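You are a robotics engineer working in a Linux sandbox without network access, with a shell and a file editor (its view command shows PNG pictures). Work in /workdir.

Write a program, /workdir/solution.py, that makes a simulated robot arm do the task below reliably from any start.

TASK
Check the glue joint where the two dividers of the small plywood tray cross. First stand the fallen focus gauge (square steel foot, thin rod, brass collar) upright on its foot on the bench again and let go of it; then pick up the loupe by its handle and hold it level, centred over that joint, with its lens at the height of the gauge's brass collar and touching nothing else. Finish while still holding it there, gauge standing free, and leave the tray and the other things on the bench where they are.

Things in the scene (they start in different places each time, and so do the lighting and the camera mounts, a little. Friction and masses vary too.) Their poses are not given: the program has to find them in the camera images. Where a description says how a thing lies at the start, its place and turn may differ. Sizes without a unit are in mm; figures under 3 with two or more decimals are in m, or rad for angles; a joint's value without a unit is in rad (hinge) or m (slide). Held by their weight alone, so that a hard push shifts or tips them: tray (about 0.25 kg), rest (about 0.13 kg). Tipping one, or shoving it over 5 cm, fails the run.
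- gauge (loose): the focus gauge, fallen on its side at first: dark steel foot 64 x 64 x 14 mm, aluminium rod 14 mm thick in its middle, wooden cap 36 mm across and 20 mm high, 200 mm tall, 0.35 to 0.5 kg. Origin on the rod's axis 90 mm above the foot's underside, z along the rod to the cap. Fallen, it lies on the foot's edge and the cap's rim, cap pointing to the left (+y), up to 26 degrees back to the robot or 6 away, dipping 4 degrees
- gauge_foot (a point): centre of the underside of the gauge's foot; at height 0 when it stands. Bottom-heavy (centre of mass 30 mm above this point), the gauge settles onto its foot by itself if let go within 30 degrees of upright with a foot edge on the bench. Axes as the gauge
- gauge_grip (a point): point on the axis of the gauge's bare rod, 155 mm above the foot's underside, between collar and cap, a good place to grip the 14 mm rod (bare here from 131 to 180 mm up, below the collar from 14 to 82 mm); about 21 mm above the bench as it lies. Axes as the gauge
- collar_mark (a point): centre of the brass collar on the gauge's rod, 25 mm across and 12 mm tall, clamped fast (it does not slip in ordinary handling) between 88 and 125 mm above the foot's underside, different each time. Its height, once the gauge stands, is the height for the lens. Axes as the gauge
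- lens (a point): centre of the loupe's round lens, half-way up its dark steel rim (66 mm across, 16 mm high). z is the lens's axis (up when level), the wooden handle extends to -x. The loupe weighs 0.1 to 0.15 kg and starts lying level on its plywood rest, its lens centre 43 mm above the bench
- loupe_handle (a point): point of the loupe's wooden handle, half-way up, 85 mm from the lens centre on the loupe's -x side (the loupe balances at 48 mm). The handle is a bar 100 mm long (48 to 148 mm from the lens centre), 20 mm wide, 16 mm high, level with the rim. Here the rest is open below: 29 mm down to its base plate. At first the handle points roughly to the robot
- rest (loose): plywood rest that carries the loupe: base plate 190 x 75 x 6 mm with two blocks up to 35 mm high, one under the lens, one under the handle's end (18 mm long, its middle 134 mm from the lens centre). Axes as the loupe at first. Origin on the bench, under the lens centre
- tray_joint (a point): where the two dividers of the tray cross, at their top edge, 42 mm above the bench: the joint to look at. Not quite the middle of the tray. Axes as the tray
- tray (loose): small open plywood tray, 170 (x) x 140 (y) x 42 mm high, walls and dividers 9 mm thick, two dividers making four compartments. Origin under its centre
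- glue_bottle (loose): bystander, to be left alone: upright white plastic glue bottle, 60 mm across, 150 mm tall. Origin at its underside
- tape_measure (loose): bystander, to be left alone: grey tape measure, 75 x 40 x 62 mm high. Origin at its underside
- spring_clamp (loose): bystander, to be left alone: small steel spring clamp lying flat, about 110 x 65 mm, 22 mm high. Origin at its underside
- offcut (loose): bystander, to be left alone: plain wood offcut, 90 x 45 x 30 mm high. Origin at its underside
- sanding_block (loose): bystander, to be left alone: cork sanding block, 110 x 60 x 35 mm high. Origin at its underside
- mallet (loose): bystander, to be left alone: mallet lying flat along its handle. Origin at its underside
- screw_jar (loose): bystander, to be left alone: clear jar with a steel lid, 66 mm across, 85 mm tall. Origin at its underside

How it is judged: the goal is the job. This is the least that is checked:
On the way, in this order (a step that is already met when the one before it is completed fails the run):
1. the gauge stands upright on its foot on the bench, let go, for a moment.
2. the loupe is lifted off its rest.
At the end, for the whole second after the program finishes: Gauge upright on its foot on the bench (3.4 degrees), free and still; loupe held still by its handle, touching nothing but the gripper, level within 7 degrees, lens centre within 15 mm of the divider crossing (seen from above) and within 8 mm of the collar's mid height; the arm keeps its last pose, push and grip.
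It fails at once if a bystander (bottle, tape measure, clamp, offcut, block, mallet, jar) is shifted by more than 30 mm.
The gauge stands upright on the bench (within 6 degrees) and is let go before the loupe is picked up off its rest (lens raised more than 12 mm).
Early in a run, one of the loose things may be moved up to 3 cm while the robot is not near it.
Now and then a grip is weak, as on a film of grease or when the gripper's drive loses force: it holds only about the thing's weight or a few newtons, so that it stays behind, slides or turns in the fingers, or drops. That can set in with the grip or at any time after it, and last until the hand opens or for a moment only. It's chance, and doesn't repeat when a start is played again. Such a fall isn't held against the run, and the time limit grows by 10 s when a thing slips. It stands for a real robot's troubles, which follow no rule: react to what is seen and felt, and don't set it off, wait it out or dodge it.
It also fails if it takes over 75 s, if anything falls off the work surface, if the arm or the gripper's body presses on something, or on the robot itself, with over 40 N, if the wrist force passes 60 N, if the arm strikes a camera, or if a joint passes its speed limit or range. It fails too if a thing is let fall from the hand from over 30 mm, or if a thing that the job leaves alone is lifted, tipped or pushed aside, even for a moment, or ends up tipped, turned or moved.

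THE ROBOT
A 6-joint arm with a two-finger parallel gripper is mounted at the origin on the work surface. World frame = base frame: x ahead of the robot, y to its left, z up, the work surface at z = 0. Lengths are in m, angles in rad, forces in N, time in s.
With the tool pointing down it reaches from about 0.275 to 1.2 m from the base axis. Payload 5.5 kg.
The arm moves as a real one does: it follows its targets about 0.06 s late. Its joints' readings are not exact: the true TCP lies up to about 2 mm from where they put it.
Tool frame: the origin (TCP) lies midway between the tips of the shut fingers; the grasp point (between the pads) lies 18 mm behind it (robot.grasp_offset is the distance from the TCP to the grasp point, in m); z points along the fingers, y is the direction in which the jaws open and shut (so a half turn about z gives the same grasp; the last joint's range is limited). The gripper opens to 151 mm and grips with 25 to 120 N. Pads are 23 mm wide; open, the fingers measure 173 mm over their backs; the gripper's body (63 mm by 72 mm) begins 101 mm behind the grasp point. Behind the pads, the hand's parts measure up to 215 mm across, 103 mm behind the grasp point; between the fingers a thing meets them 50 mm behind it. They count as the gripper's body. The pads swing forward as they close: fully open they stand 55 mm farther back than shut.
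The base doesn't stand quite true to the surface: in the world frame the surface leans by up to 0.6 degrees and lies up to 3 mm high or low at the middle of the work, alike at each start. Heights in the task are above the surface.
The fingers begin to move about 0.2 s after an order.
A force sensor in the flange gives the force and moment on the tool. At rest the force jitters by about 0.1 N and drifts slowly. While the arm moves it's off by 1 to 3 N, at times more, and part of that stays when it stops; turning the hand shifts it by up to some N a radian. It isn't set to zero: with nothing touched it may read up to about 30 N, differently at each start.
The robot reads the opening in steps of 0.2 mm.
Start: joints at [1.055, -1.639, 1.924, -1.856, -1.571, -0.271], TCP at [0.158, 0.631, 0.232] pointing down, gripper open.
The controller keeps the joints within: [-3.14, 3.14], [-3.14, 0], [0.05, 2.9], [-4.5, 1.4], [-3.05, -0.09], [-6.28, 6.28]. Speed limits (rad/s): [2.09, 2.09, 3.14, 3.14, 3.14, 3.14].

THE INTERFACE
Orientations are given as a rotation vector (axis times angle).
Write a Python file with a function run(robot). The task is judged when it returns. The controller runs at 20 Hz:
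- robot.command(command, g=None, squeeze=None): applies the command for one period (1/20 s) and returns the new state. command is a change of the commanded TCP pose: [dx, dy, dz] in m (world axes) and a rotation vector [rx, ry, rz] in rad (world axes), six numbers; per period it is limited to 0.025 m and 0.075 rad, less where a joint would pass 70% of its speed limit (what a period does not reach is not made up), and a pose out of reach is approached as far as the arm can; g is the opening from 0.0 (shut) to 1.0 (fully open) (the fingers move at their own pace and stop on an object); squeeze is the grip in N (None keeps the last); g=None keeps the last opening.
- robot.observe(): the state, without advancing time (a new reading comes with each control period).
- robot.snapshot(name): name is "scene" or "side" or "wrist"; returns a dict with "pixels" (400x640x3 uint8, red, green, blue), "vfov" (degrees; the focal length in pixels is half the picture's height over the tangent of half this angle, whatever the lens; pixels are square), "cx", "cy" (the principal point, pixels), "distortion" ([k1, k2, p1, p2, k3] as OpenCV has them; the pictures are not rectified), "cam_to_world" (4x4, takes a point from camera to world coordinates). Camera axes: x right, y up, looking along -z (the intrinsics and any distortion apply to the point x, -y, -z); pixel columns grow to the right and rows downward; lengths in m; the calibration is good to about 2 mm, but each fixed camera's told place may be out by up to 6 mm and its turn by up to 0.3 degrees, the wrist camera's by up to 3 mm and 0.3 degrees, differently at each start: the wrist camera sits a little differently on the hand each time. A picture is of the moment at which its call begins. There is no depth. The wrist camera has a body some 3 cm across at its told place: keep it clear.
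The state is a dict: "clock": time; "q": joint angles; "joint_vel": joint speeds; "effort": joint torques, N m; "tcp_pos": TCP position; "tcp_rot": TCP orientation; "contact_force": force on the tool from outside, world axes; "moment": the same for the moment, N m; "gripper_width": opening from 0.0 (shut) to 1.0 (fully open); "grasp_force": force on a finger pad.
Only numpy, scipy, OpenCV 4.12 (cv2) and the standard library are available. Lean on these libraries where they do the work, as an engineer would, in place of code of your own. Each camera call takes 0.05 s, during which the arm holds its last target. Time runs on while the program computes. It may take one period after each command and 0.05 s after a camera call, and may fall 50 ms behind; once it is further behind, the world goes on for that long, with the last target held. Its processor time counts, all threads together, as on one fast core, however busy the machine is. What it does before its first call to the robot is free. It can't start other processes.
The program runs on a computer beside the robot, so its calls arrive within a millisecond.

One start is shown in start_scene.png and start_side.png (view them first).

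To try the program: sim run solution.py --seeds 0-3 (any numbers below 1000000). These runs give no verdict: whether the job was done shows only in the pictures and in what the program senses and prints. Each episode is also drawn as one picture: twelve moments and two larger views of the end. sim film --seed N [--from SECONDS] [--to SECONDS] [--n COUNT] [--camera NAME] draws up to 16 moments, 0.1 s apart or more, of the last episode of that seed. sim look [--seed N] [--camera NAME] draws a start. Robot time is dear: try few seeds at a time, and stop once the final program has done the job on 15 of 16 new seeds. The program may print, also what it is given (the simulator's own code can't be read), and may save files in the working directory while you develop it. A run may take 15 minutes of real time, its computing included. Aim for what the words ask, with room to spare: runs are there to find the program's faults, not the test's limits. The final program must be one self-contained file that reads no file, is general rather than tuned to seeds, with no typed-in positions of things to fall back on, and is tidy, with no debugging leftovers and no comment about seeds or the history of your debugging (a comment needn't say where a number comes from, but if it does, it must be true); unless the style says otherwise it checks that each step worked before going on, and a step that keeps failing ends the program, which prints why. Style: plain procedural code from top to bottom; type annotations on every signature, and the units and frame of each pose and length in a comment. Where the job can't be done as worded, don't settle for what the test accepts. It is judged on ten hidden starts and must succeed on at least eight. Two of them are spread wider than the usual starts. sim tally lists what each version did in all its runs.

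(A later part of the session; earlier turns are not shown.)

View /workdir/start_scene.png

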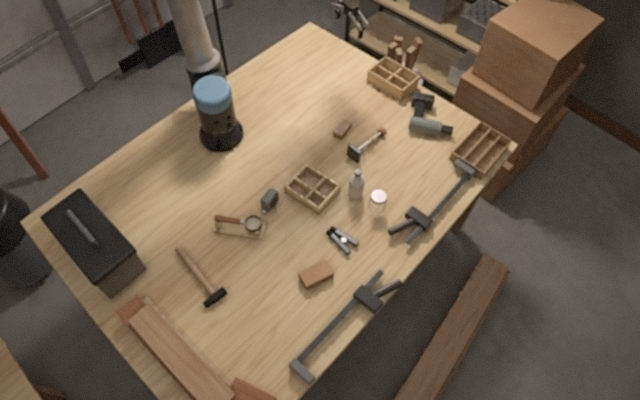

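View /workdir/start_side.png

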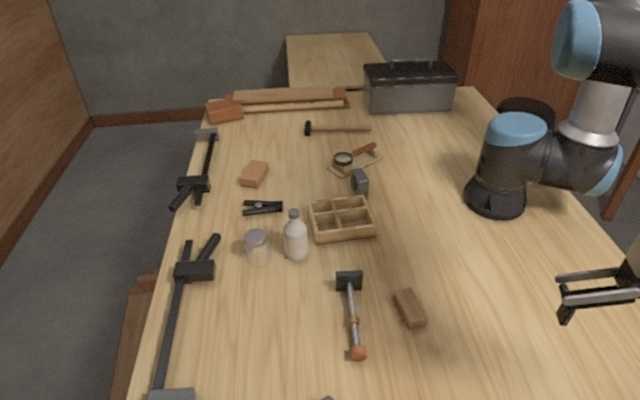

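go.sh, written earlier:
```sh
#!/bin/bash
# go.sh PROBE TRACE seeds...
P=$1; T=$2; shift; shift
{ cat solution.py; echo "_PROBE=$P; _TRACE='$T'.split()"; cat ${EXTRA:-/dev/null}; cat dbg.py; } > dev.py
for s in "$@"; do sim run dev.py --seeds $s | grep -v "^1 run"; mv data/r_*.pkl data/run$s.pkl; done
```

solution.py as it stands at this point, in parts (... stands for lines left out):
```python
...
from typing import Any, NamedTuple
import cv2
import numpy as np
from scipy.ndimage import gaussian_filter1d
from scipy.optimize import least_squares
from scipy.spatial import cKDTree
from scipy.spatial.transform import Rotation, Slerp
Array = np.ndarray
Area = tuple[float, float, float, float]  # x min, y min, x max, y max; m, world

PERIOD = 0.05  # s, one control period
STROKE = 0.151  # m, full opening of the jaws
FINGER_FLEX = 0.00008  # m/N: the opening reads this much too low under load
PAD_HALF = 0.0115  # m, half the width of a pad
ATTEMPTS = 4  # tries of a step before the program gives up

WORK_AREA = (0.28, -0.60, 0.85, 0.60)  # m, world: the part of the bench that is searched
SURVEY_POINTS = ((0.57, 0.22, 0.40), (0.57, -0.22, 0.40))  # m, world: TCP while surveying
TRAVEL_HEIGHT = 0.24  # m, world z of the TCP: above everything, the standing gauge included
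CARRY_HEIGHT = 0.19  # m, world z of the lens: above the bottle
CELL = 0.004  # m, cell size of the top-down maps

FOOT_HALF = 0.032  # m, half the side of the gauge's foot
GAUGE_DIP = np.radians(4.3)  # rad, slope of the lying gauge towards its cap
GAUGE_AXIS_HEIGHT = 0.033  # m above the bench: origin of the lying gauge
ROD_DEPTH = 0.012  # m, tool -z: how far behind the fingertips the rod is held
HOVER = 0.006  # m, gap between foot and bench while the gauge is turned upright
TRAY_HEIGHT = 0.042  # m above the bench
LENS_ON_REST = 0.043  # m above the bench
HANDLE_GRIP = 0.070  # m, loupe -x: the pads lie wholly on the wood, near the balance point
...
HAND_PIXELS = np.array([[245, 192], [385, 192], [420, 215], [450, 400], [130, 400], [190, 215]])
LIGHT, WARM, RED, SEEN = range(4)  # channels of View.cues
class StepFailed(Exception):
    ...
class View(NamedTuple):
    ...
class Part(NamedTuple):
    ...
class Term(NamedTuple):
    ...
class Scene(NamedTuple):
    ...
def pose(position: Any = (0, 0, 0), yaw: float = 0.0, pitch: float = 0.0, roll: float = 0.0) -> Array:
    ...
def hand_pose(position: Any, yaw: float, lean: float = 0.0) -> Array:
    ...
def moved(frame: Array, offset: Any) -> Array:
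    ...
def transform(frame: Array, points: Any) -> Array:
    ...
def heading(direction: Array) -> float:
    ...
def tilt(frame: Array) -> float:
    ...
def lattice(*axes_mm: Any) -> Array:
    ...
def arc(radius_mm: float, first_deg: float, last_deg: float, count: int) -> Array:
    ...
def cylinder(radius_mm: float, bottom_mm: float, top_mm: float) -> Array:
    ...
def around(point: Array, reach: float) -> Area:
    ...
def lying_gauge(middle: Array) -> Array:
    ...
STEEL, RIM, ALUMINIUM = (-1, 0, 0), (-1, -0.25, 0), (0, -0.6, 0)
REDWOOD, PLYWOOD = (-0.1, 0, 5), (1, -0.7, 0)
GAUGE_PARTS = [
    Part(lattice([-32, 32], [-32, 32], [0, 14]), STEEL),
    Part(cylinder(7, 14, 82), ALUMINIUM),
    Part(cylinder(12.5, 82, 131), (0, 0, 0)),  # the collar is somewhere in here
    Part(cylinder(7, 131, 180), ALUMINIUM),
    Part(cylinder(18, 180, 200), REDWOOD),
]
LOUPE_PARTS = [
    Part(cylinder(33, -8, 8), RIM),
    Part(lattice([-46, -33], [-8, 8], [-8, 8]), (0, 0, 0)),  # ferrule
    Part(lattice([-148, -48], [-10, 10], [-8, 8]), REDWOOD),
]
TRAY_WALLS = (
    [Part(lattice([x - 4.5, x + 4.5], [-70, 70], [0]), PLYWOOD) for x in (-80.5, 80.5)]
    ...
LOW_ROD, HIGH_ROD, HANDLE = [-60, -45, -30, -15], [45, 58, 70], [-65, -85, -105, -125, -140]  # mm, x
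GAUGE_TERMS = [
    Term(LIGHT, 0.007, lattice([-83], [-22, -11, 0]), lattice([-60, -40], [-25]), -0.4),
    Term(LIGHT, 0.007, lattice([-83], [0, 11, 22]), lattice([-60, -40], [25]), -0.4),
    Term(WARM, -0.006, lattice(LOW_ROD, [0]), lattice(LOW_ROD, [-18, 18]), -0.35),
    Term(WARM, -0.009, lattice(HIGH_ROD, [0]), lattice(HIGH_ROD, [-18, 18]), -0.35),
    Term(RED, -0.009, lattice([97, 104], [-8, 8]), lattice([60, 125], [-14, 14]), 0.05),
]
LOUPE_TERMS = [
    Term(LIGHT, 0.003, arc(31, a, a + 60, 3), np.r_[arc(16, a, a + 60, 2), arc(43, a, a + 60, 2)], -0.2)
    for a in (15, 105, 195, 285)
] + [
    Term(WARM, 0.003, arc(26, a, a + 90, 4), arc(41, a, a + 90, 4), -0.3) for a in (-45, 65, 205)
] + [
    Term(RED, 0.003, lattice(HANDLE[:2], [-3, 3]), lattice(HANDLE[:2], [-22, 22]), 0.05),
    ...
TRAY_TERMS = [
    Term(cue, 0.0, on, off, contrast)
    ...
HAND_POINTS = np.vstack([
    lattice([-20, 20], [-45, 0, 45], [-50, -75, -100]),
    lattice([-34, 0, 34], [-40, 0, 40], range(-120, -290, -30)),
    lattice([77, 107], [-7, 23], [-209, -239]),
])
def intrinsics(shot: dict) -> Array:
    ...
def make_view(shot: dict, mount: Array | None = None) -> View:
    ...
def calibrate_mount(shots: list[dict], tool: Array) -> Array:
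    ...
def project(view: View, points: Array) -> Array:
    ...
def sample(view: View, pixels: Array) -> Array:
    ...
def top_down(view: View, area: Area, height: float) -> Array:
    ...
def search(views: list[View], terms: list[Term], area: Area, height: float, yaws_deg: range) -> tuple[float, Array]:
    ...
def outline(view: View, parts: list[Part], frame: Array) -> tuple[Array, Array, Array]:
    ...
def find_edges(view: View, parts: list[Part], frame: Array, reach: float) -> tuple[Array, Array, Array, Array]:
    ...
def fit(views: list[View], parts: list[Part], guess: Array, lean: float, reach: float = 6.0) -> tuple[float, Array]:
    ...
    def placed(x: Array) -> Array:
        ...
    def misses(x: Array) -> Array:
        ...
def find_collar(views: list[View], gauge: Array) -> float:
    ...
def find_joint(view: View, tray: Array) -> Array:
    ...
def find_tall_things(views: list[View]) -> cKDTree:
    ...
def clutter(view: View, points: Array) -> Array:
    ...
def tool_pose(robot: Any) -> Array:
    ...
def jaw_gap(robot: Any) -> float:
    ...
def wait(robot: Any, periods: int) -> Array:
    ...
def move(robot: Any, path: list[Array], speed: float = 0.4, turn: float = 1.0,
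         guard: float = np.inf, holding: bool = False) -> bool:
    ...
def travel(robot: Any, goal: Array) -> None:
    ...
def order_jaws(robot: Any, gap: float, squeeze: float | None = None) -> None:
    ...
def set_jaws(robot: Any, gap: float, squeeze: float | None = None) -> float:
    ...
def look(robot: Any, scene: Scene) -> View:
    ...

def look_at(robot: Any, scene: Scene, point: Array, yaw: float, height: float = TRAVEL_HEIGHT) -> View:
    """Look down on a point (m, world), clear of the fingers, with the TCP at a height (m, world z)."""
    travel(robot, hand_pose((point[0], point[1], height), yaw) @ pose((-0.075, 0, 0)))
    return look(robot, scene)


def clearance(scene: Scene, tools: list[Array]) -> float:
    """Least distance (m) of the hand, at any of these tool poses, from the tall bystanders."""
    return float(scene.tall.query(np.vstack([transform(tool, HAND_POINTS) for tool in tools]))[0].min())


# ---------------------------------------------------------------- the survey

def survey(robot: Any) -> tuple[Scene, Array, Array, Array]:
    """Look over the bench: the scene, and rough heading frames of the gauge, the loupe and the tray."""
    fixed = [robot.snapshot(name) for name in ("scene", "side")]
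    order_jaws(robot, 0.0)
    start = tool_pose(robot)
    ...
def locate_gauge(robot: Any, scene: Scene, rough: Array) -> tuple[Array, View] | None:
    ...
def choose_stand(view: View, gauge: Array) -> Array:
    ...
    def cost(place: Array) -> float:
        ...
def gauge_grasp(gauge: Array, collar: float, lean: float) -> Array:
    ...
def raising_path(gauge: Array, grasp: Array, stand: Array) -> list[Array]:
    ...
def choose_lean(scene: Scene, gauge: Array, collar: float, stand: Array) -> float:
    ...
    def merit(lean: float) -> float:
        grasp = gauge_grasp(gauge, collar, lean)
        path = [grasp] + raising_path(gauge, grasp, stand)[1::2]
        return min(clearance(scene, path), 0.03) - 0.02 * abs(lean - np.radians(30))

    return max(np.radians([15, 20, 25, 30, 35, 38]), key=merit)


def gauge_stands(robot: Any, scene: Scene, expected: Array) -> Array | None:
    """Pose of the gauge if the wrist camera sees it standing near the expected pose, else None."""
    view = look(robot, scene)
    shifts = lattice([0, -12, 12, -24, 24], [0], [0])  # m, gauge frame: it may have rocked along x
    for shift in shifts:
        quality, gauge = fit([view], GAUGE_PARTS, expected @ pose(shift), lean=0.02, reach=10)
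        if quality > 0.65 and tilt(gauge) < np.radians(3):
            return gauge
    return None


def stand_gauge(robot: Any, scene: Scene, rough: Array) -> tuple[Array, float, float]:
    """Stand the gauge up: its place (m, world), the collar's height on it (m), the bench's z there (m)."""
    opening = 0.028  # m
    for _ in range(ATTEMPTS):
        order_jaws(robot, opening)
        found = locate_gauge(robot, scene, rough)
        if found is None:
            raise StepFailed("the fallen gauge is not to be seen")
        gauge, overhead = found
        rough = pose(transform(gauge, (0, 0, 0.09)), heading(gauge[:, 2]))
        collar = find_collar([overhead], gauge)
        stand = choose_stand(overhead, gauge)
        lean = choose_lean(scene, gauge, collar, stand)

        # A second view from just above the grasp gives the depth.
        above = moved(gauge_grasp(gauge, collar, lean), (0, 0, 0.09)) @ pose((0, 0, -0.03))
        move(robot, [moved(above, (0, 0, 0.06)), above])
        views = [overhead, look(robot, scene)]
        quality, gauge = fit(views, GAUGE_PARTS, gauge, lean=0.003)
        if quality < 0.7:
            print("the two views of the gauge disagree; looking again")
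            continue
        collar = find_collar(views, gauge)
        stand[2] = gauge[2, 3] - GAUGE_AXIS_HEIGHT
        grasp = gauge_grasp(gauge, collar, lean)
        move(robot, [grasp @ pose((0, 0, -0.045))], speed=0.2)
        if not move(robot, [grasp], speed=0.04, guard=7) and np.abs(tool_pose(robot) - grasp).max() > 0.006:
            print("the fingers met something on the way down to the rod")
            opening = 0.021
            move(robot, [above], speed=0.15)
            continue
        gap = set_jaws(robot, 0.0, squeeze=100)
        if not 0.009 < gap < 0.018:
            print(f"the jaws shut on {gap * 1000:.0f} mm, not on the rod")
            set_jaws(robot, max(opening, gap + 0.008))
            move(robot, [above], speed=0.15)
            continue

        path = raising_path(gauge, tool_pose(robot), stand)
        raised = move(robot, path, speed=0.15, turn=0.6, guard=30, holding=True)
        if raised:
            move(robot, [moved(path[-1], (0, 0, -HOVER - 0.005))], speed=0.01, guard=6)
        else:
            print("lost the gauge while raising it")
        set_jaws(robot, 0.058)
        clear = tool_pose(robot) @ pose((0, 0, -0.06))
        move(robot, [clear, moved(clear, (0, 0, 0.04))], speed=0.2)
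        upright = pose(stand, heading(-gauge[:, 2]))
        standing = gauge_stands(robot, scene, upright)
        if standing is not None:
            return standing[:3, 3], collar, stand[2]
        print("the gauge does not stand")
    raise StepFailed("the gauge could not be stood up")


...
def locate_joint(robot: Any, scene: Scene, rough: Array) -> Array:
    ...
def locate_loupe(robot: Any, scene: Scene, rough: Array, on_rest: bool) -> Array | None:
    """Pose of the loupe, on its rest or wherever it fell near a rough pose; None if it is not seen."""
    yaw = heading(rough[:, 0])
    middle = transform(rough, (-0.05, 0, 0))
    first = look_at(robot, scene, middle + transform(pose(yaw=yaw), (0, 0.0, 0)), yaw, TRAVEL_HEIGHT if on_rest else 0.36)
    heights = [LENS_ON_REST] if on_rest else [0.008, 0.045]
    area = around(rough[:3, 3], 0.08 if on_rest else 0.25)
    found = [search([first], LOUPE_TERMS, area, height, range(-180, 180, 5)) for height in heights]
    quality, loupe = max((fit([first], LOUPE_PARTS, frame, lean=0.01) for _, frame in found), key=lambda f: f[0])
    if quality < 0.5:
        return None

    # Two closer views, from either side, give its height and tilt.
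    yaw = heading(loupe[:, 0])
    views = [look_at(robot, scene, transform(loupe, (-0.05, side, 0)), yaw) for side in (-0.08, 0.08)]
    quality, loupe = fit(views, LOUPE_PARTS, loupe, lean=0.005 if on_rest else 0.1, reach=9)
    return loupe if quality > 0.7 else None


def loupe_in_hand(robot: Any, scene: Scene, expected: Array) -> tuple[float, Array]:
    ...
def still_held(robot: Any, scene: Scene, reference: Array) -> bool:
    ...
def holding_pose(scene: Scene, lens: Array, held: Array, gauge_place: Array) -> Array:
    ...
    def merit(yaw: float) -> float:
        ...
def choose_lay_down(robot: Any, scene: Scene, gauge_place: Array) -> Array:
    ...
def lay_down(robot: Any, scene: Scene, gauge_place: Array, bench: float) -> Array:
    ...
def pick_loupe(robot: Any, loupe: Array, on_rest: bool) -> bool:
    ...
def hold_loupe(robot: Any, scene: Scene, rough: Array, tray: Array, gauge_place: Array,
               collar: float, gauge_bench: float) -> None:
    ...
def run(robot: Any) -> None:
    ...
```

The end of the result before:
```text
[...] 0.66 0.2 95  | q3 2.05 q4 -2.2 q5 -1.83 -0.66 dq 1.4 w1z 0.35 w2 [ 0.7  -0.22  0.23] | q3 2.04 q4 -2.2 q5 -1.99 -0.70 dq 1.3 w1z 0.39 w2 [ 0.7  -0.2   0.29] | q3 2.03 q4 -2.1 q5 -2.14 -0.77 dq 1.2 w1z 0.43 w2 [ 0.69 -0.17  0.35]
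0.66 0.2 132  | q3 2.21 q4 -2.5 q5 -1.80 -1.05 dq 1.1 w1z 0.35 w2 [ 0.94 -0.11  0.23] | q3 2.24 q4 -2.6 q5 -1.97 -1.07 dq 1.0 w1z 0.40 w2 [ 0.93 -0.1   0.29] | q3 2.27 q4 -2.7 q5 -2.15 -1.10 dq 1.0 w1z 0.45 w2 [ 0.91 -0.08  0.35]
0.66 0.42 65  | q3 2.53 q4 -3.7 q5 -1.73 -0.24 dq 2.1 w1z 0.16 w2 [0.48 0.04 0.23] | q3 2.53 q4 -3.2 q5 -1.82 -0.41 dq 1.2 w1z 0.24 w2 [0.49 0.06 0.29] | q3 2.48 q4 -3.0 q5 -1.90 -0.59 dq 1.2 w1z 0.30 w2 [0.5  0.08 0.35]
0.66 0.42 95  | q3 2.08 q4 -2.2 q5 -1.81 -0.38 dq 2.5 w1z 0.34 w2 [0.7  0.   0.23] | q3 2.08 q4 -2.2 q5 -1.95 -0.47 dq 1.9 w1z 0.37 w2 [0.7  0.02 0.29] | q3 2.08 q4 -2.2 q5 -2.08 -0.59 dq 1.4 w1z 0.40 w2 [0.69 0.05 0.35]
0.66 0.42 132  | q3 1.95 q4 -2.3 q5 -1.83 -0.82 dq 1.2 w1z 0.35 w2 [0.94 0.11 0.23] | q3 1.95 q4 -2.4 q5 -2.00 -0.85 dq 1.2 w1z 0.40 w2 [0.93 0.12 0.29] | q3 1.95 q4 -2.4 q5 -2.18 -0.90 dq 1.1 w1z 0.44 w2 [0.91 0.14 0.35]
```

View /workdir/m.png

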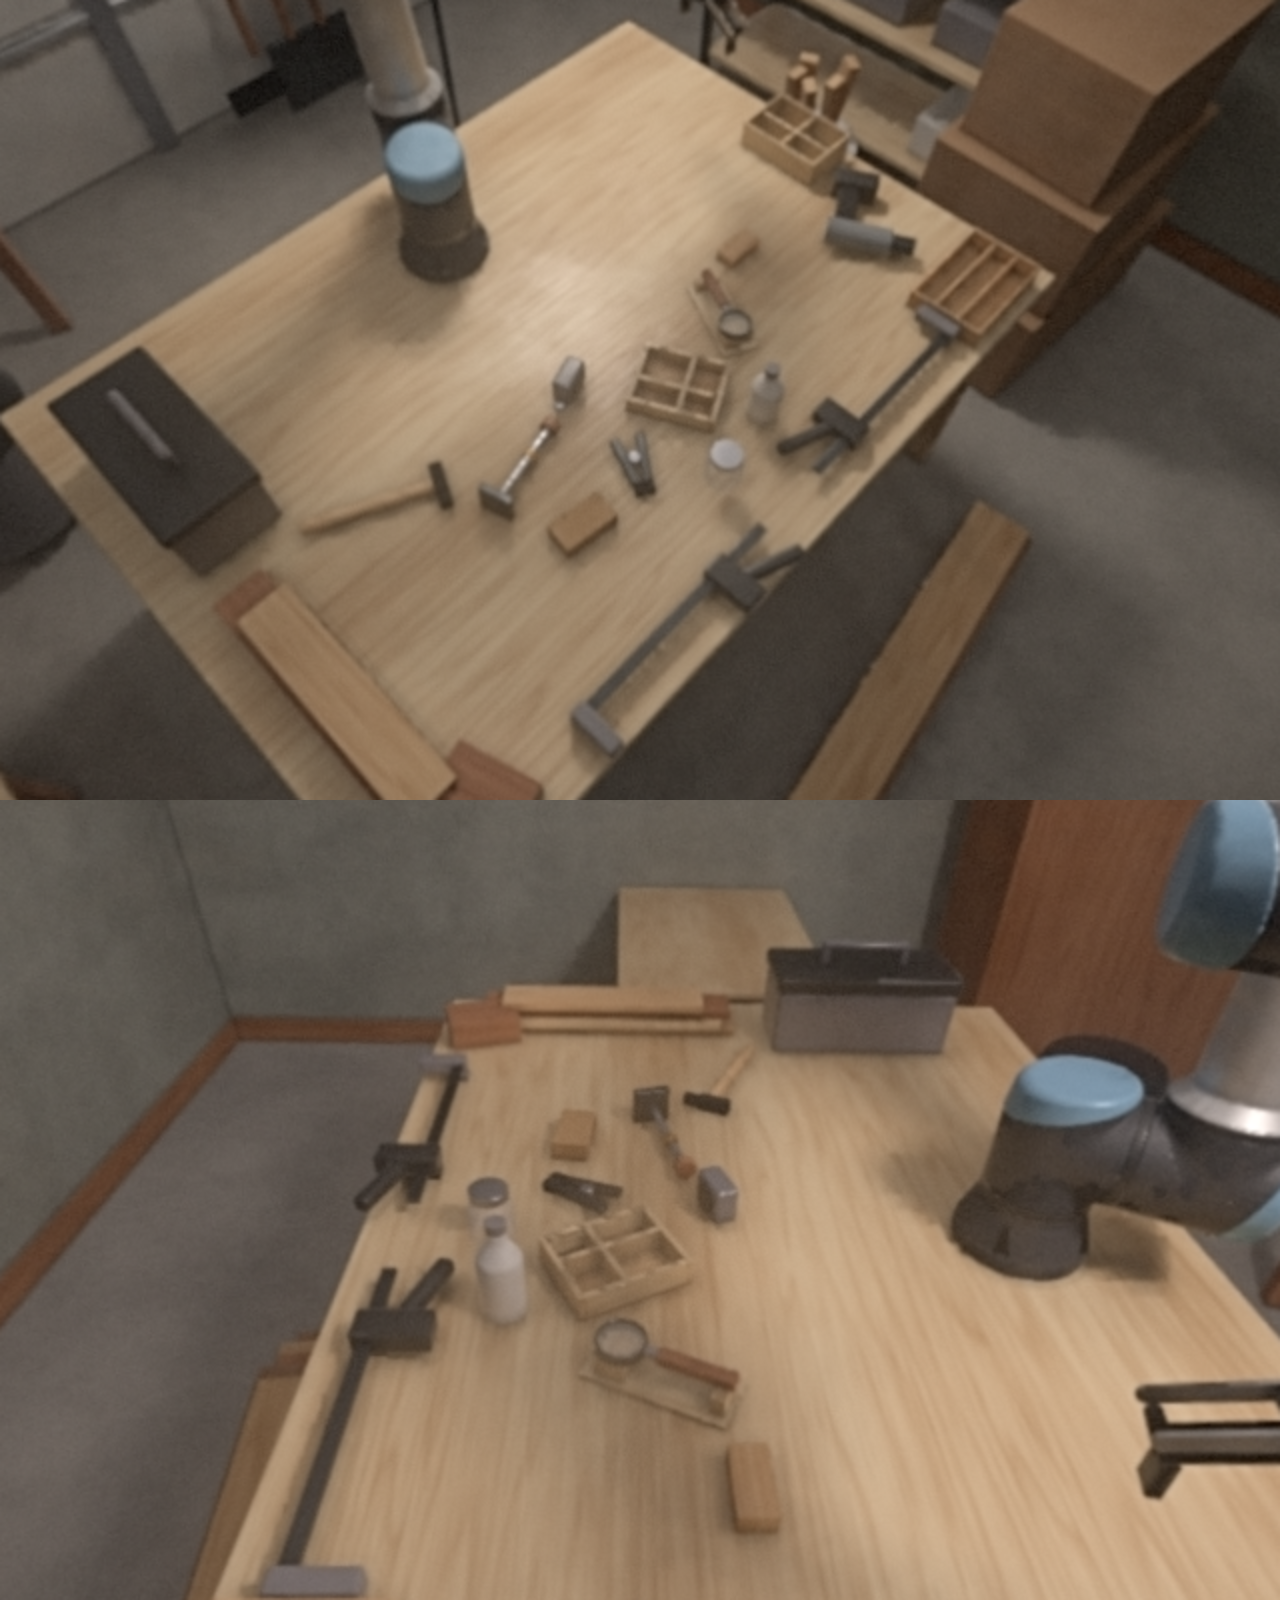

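```bash
cd /workdir; python3 - <<'E'
s=open('solution.py').read()
def rep(a,b):
    global s
    assert s.count(a)==1,(s.count(a),a); s=s.replace(a,b)
a=s.index('def clearance(');b=s.index('# ---------------------------------------------------------------- the survey')
s=s[:a]+'''def clearance(scene: Scene, tool: Array) -> float:
    """Room to spare (m) at a tool pose: of hand and wrist from the tall bystanders, and in the elbow's fold."""
    outer = transform(tool, (0, 0, -WRIST_TO_TCP))  # m, world: the wrist's second joint
    plane = pose(yaw=heading(outer) - np.arcsin(min(1, WRIST_ASIDE / np.linalg.norm(outer[:2]))))  # x along the arm
    link = np.cross(tool[:3, 2], plane[:3, 1])
    inner = outer - WRIST_LINK * link / np.linalg.norm(link)  # m, world: the wrist's first joint
    fold = np.hypot(inner @ plane[:3, 0], inner[2] - SHOULDER_HEIGHT) - TIGHTEST_FOLD
    wrist = scene.tall.query([inner, outer])[0].min() - WRIST_RADIUS
    return float(min(fold, wrist, scene.tall.query(transform(tool, HAND_POINTS))[0].min()))


'''+s[b:]
rep("min(clearance(scene, path), 0.03)","min(0.03, *(clearance(scene, tool) for tool in path))")
rep('''WORK_AREA =''','''# The arm, m.
SHOULDER_HEIGHT = 0.181
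WRIST_TO_TCP = 0.399  # from the wrist's second joint
WRIST_LINK = 0.120  # between the wrist's first and second joints
WRIST_ASIDE = 0.174  # of the wrist from the plane of the arm
WRIST_RADIUS = 0.075
TIGHTEST_FOLD = 0.20  # least distance allowed between shoulder and wrist
NEAREST_LOOK = 0.32  # least distance of the TCP from the base axis when looking down

WORK_AREA =''')
rep('''    travel(robot, hand_pose((point[0], point[1], height), yaw) @ pose((-0.075, 0, 0)))
''','''    tool = hand_pose((point[0], point[1], height), yaw) @ pose((-0.075, 0, 0))
    tool[:2, 3] *= max(1, NEAREST_LOOK / np.linalg.norm(tool[:2, 3]))
    travel(robot, tool)
''')
a=s.index('def gauge_stands(');b=s.index('def stand_gauge(')
s=s[:a]+'''def gauge_stands(robot: Any, scene: Scene, stand: Array, yaw: float) -> Array | None:
    """Place (m, world) of the gauge if its cap is seen right above its foot near stand, else None."""
    view = look_at(robot, scene, transform(pose(stand, yaw), (-0.01, 0.1, 0)), yaw, 0.28)
    middle = round(np.degrees(yaw))
    score, rough = search([view], STANDING_TERMS, around(stand, 0.08), stand[2], range(middle - 45, middle + 45, 6))
    quality, gauge = fit([view], FOOT_AND_CAP, rough, lean=0.02)
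    return gauge[:3, 3] if score > 0.6 and quality > 0.5 and tilt(gauge) < np.radians(3.4) else None


'''+s[b:]
rep('''        upright = pose(stand, heading(-gauge[:, 2]))
        standing = gauge_stands(robot, scene, upright)
        if standing is not None:
            return standing[:3, 3], collar, stand[2]
''','''        place = gauge_stands(robot, scene, stand, heading(-gauge[:, 2]))
        if place is not None:
            return place, collar, stand[2]
''')
rep('''LOUPE_PARTS = [''','''FOOT_AND_CAP = [GAUGE_PARTS[0], Part(cylinder(7, 14, 180), (0, 0, 0)), GAUGE_PARTS[-1]]
LOUPE_PARTS = [''')
rep('''LOUPE_TERMS = [''','''STANDING_TERMS = [
    Term(LIGHT, 0.014, lattice([-26, 0, 26], [-26, 26]), lattice([-26, 0, 26], [-40, 40]), -0.35),
    Term(LIGHT, 0.014, lattice([-26, 26], [-26, 0, 26]), lattice([-40, 40], [-26, 0, 26]), -0.35),
    Term(RED, 0.200, arc(12, 0, 315, 8), arc(26, 0, 315, 8), 0.05),
]
LOUPE_TERMS = [''')
rep('''        else:
            print("lost the gauge while raising it")
''','''        elif jaw_gap(robot) > 0.007:
            print("the gauge caught on something; laying it back")
            reached = np.argmin([np.abs(tool - tool_pose(robot)).max() for tool in path])
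            move(robot, path[:reached][::-1] + [grasp], speed=0.1, turn=0.5, guard=30)
        else:
            print("lost the gauge while raising it")
''')
rep("middle + transform(pose(yaw=yaw), (0, 0.0, 0))","middle")
open('solution.py','w').write(s)
E
./go.sh 1 "search fit find_collar find_joint choose_stand choose_lean set_jaws move loupe_in_hand holding_pose" 10
```

```text
seed 10: ran (38.7 s, 0.7 s of it while the program computed)
  peaks (forces smoothed over 0.04 s; joint_speed as a share of its limit): {'wrist_N': 15.72, 'joint_speed': 0.48}
  printed:
      3.9 search -> 0.7489 p[ 0.52  -0.248  0.033] x[-0.28  0.96  0.  ] z[0. 0. 1.]
      4.0 search -> 0.7785 p[0.596 0.248 0.043] x[ 0.91 -0.41 -0.  ] z[ 0. -0.  1.]
      4.0 search -> 0.8951 p[0.6   0.084 0.042] x[0.91 0.42 0.  ] z[0. 0. 1.]
      5.9 search -> 0.8458 p[ 0.512 -0.244  0.033] x[-0.26  0.97  0.  ] z[0. 0. 1.]
      6.0 fit -> 0.9448 p[ 0.5412 -0.3386  0.0335] x[-0.02  0.07  1.  ] z[-0.277  0.958 -0.075]
      6.0 find_collar -> 0.1168
      6.0 choose_stand -> [ 0.5273 -0.2906  0.0005]
      6.0 choose_lean -> 0.5236
      7.2 fit -> 0.9676 p[ 0.5412 -0.3389  0.0313] x[-0.02  0.07  1.  ] z[-0.277  0.958 -0.075]
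      7.2 find_collar -> 0.1180
      10.2 set_jaws -> 0.0140
      14.5 move -> False
      15.2 set_jaws -> 0.0580
      17.9 search -> 0.8038 p[ 0.5313 -0.2946 -0.0017] x[ 0.12 -0.99 -0.  ] z[ 0. -0.  1.]
      17.9 fit -> 0.9894 p[ 0.5296 -0.2931 -0.0031] x[ 0.26 -0.97  0.01] z[-0.008  0.009  1.   ]
    the gauge stands; its collar is 118 mm up
      19.8 search -> 1.0385 p[0.584 0.084 0.042] x[0.89 0.45 0.  ] z[0. 0. 1.]
      19.8 fit -> 0.9551 p[0.5868 0.084  0.0363] x[ 0.89  0.45 -0.  ] z[-0.  0.  1.]
      19.8 find_joint -> [ 0.0145 -0.0125  0.    ]
      20.9 search -> 0.9766 p[0.592 0.248 0.043] x[ 0.91 -0.42 -0.  ] z[ 0. -0.  1.]
      20.9 fit -> 0.9850 p[0.5923 0.2486 0.0356] x[ 0.9  -0.43  0.  ] z[-0.001  0.     1.   ]
      22.6 fit -> 0.9851 p[0.5923 0.2486 0.0367] x[ 0.9  -0.43  0.  ] z[-0.001  0.     1.   ]
      25.9 set_jaws -> 0.0223
      25.9 fit -> 0.9262 p[0.5918 0.2494 0.0337] x[ 0.91 -0.42  0.  ] z[-0.001  0.     1.   ]
      25.9 loupe_in_hand -> 0.9262 p[ 0.0687 -0.     -0.0101] x[ 1. -0.  0.] z[ 0.001 -0.001 -1.   ]
      26.6 fit -> 0.9590 p[0.5911 0.2493 0.0526] x[ 0.9  -0.43  0.  ] z[0.    0.001 1.   ]
      26.6 loupe_in_hand -> 0.9590 p[ 0.0687 -0.     -0.0098] x[ 1. -0.  0.] z[ 0.001 -0.001 -1.   ]
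      26.6 holding_pose -> p[0.5367 0.0794 0.1002] x[1. 0. 0.] z[ 0.001  0.001 -1.   ]
      27.8 fit -> 1.0000 p[0.5918 0.2495 0.1869] x[ 0.91 -0.42  0.  ] z[-0.001  0.     1.   ]
      27.8 loupe_in_hand -> 1.0000 p[ 0.0686 -0.0001 -0.0099] x[ 1.   -0.01  0.  ] z[ 0.001 -0.001 -1.   ]
      29.2 fit -> 0.8934 p[0.6055 0.0793 0.1868] x[1. 0. 0.] z[-0. -0.  1.]
      29.2 loupe_in_hand -> 0.8934 p[ 0.0688 -0.0001 -0.0099] x[ 1. -0.  0.] z[ 0.001 -0.001 -1.   ]
      30.1 fit -> 0.8934 p[0.6054 0.0793 0.1097] x[1.   0.01 0.  ] z[-0.  0.  1.]
      30.1 loupe_in_hand -> 0.8934 p[ 0.0689  0.0001 -0.0096] x[ 1.   -0.01  0.  ] z[ 0.001 -0.001 -1.   ]
      30.6 fit -> 0.8852 p[0.6055 0.0793 0.1097] x[1.   0.01 0.  ] z[-0.  0.  1.]
      30.6 loupe_in_hand -> 0.8852 p[ 0.0688  0.0001 -0.0094] x[ 1.   -0.01  0.  ] z[ 0.001 -0.001 -1.   ]
    holding the loupe over the joint
    end t=30.6
    PROBE lens height above bench 119.2 mm
seed 10 drawn, picture: /workdir/pics/film_28_10.png
```

View /workdir/pics/film_28_10.png

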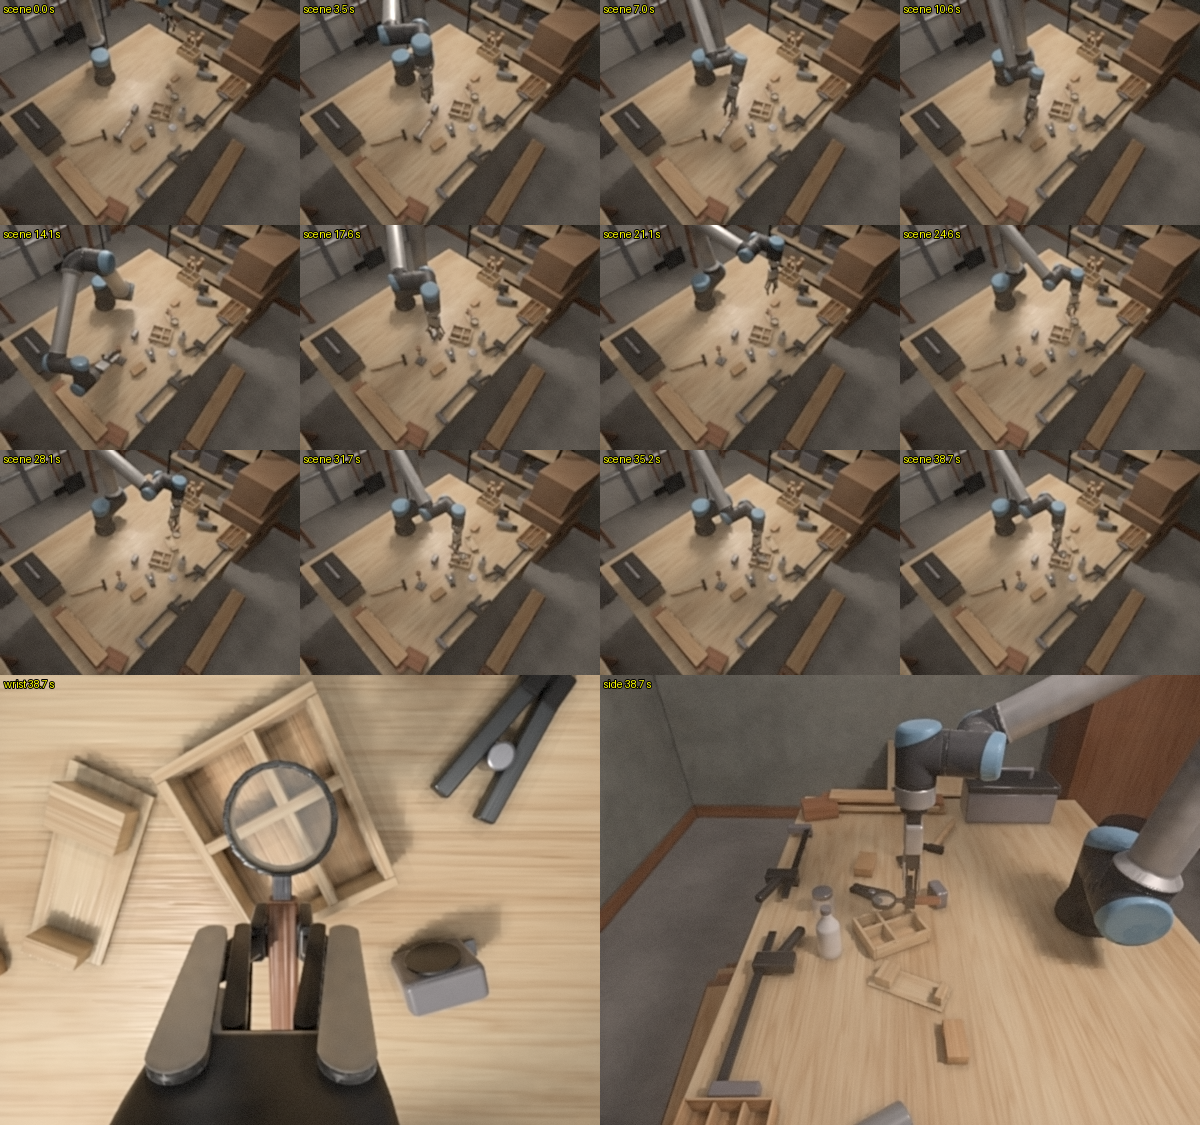

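```bash
cd /workdir; ./go.sh 1 "fit choose_stand choose_lean set_jaws move" 8 19 0 1 | cut -c1-130
```

```text
seed 8: ran (37.25 s, 1.0 s of it while the program computed)
  peaks (forces smoothed over 0.04 s; joint_speed as a share of its limit): {'wrist_N': 19.15, 'joint_speed': 0.4}
  printed:
      6.6 fit -> 0.9172 p[ 0.6257 -0.3603  0.0326] x[0.   0.07 1.  ] z[ 0.02   0.997 -0.075]
      6.7 choose_stand -> [ 0.5965 -0.3197 -0.0004]
      6.7 choose_lean -> 0.5236
      8.0 fit -> 0.9435 p[ 0.6259 -0.3604  0.0324] x[0.   0.07 1.  ] z[ 0.019  0.997 -0.075]
      10.9 set_jaws -> 0.0139
      15.3 move -> False
      16.1 set_jaws -> 0.0580
      18.8 fit -> 0.8687 p[ 0.6036 -0.3194  0.007 ] x[-0.04 -1.   -0.01] z[-0.02  -0.004  1.   ]
    the gauge stands; its collar is 98 mm up
      21.0 fit -> 0.8980 p[0.5846 0.11   0.0384] x[0.96 0.27 0.  ] z[-0.  0.  1.]
      22.2 fit -> 1.0000 p[0.4509 0.3424 0.0356] x[0.99 0.13 0.  ] z[-0.001  0.     1.   ]
      23.9 fit -> 0.9815 p[0.4513 0.3421 0.0382] x[0.99 0.14 0.  ] z[-0.     0.001  1.   ]
      27.1 set_jaws -> 0.0219
      27.1 fit -> 1.0000 p[0.451  0.3423 0.0354] x[0.99 0.14 0.  ] z[-0.     0.001  1.   ]
      27.9 fit -> 1.0000 p[0.4504 0.3419 0.0543] x[ 0.99  0.15 -0.  ] z[0.001 0.001 1.   ]
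      29.0 fit -> 1.0000 p[0.4511 0.3422 0.1869] x[0.99 0.15 0.  ] z[-0.  0.  1.]
      30.7 fit -> 0.9508 p[0.6019 0.1021 0.1865] x[ 1.    0.01 -0.  ] z[ 0. -0.  1.]
      31.7 fit -> 0.9672 p[0.6017 0.1023 0.0912] x[ 1.    0.01 -0.  ] z[ 0. -0.  1.]
      32.1 fit -> 0.9508 p[0.6018 0.1023 0.0912] x[ 1.    0.01 -0.  ] z[ 0. -0.  1.]
    holding the loupe over the joint
    end t=32.1
    PROBE lens height above bench 92.4 mm
seed 8 drawn, picture: /workdir/pics/film_29_8.png
seed 19: ran (36.99 s, 0.94 s of it while the program computed)
  peaks (forces smoothed over 0.04 s; joint_speed as a share of its limit): {'wrist_N': 18.67, 'joint_speed': 0.46}
  printed:
      5.7 fit -> 0.9421 p[ 0.5339 -0.2621  0.0276] x[-0.05  0.06  1.  ] z[-0.616  0.784 -0.075]
      5.8 choose_stand -> [ 0.4951 -0.2289 -0.0054]
      5.8 choose_lean -> 0.4363
      6.9 fit -> 0.9307 p[ 0.5345 -0.2628  0.0314] x[-0.05  0.06  1.  ] z[-0.616  0.784 -0.075]
      9.9 set_jaws -> 0.0139
      14.3 move -> False
      15.0 set_jaws -> 0.0580
      17.9 fit -> 0.8830 p[ 0.4973 -0.2284 -0.0004] x[ 0.68 -0.73  0.  ] z[-0.005 -0.005  1.   ]
    the gauge stands; its collar is 105 mm up
      19.5 fit -> 0.9503 p[ 0.5385 -0.0229  0.0381] x[ 0.95 -0.32  0.  ] z[-0. -0.  1.]
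      20.8 fit -> 1.0000 p[0.5468 0.33   0.0365] x[0.97 0.23 0.  ] z[-0.    -0.001  1.   ]
      22.5 fit -> 1.0000 p[0.5469 0.33   0.0385] x[0.97 0.24 0.  ] z[-0. -0.  1.]
      25.6 set_jaws -> 0.0219
      25.7 fit -> 1.0000 p[0.546  0.3294 0.0358] x[0.97 0.23 0.  ] z[-0. -0.  1.]
      26.5 fit -> 1.0000 p[0.5452 0.3291 0.0547] x[ 0.97  0.23 -0.  ] z[ 0.001 -0.     1.   ]
      27.6 fit -> 1.0000 p[0.546  0.3293 0.1869] x[0.97 0.24 0.  ] z[-0. -0.  1.]
      29.7 fit -> 0.9590 p[ 0.5474 -0.0388  0.1872] x[ 1.   -0.01 -0.  ] z[ 0. -0.  1.]
      30.7 fit -> 0.8361 p[ 0.5473 -0.0386  0.0987] x[ 1.   -0.01 -0.  ] z[ 0. -0.  1.]
      31.1 fit -> 0.8770 p[ 0.5474 -0.0387  0.099 ] x[ 1.   -0.01 -0.  ] z[ 0. -0.  1.]
    holding the loupe over the joint
    end t=31.1
    PROBE lens height above bench 99.3 mm
seed 19 drawn, picture: /workdir/pics/film_30_19.png
seed 0: ran (58.08 s, 1.43 s of it while the program computed)
  peaks (forces smoothed over 0.04 s; joint_speed as a share of its limit): {'wrist_N': 24.47, 'joint_speed': 0.58}
  printed:
      6.6 fit -> 0.9286 p[0.6534 0.278  0.043 ] x[-0.03  0.07  1.  ] z[-0.384  0.92  -0.075]
      6.7 choose_stand -> [0.6342 0.3241 0.01  ]
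      6.7 choose_lean -> 0.6109
      8.0 fit -> 0.7857 p[0.6527 0.278  0.043 ] x[-0.03  0.07  1.  ] z[-0.381  0.922 -0.075]
      11.1 set_jaws -> 0.0115
      16.6 set_jaws -> 0.0580
      19.3 fit -> 0.9278 p[0.6302 0.3372 0.0053] x[ 0.31 -0.95  0.01] z[-0.007  0.008  1.   ]
    the gauge stands; its collar is 122 mm up
      21.1 fit -> 0.9072 p[0.5875 0.0365 0.0388] x[ 0.91 -0.41  0.  ] z[-0.  0.  1.]
      22.4 fit -> 0.9852 p[ 0.5492 -0.2962  0.038 ] x[ 0.76 -0.65  0.  ] z[-0.  0.  1.]
      24.2 fit -> 0.9815 p[ 0.5494 -0.2962  0.0402] x[ 0.76 -0.65  0.  ] z[-0.  0.  1.]
      27.3 set_jaws -> 0.0220
      27.3 fit -> 1.0000 p[ 0.5489 -0.2961  0.0386] x[ 0.76 -0.65  0.  ] z[-0.  0.  1.]
      28.1 fit -> 1.0000 p[ 0.5484 -0.2954  0.0528] x[ 0.76 -0.65 -0.  ] z[ 0.001 -0.001  1.   ]
      29.3 fit -> 1.0000 p[ 0.549  -0.2959  0.1829] x[ 0.76 -0.65  0.  ] z[-0.001  0.     1.   ]
    the loupe slipped
      34.5 set_jaws -> 0.0401
      36.9 fit -> 0.9159 p[0.5874 0.0367 0.0389] x[ 0.91 -0.41  0.  ] z[-0.  0.  1.]
      38.8 fit -> 1.0000 p[ 0.3644 -0.2656  0.0098] x[ 0.34 -0.94  0.  ] z[-0.  0.  1.]
      38.8 fit -> 0.9320 p[ 0.3635 -0.2643  0.0352] x[ 0.34 -0.94  0.  ] z[-0.  0.  1.]
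      40.5 fit -> 1.0000 p[ 0.3642 -0.2654  0.0045] x[ 0.34 -0.94  0.01] z[0.001 0.011 1.   ]
      43.8 set_jaws -> 0.0205
      43.8 fit -> 0.9483 p[ 0.3643 -0.265   0.0027] x[ 0.35 -0.94  0.01] z[0.001 0.011 1.   ]
      44.6 fit -> 0.9658 p[ 0.3637 -0.264   0.0208] x[ 0.35 -0.94  0.01] z[0.002 0.01  1.   ]
      45.9 fit -> 0.9914 p[ 0.3644 -0.2648  0.187 ] x[ 0.35 -0.94  0.01] z[0.001 0.011 1.   ]
      47.8 fit -> 0.9483 p[0.5951 0.0195 0.1864] x[ 1.    0.01 -0.  ] z[ 0. -0.  1.]
      48.7 fit -> 0.9492 p[0.5951 0.0194 0.1208] x[ 1.    0.05 -0.  ] z[ 0. -0.  1.]
      49.1 fit -> 0.9322 p[0.5951 0.0194 0.121 ] x[1.   0.05 0.  ] z[-0.  0.  1.]
    holding the loupe over the joint
    end t=49.1
    PROBE lens height above bench 127.4 mm
seed 0 drawn, picture: /workdir/pics/film_31_0.png
seed 1: ran (36.26 s, 0.36 s of it while the program computed)
  peaks (forces smoothed over 0.04 s; joint_speed as a share of its limit): {'wrist_N': 16.47, 'joint_speed': 0.56}
  printed:
      6.5 fit -> 0.9661 p[0.594  0.0995 0.029 ] x[0.03 0.07 1.  ] z[ 0.347  0.935 -0.075]
      6.6 choose_stand -> [ 0.6114  0.1464 -0.004 ]
      6.6 choose_lean -> 0.4363
      7.7 fit -> 0.9248 p[0.5936 0.0991 0.0321] x[0.03 0.07 1.  ] z[ 0.349  0.934 -0.075]
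      10.6 set_jaws -> 0.0136
      15.2 move -> False
      15.9 set_jaws -> 0.0580
      18.7 fit -> 0.9688 p[ 0.613   0.1467 -0.0017] x[-0.37 -0.93  0.  ] z[-0.006  0.003  1.   ]
    the gauge stands; its collar is 93 mm up
      21.2 fit -> 0.8680 p[ 0.5549 -0.0419  0.0384] x[ 0.97  0.26 -0.  ] z[-0.  0.  1.]
      22.2 fit -> 1.0000 p[ 0.538  -0.2199  0.0382] x[1.   0.02 0.  ] z[-0.  0.  1.]
      23.8 fit -> 0.9926 p[ 0.5381 -0.22    0.0408] x[1.   0.02 0.  ] z[-0. -0.  1.]
      26.9 set_jaws -> 0.0220
      27.0 fit -> 0.9675 p[ 0.5381 -0.2206  0.0383] x[1.   0.02 0.  ] z[-0.001 -0.     1.   ]
      27.7 fit -> 0.9672 p[ 0.5375 -0.2199  0.057 ] x[ 1.    0.03 -0.  ] z[ 0.    -0.001  1.   ]
      28.9 fit -> 0.9918 p[ 0.5381 -0.2206  0.1869] x[1.   0.02 0.  ] z[-0.001  0.     1.   ]
      30.2 fit -> 0.7869 p[ 0.5716 -0.0502  0.187 ] x[ 1.   -0.01  0.  ] z[-0.  0.  1.]
      31.2 fit -> 0.8689 p[ 0.5716 -0.0505  0.0871] x[ 1.  0. -0.] z[0. 0. 1.]
      31.7 fit -> 0.8770 p[ 0.5717 -0.0505  0.0871] x[1.   0.02 0.  ] z[-0.  0.  1.]
    holding the loupe over the joint
    end t=31.7
    PROBE lens height above bench 87.9 mm
seed 1 drawn, picture: /workdir/pics/film_32_1.png
```

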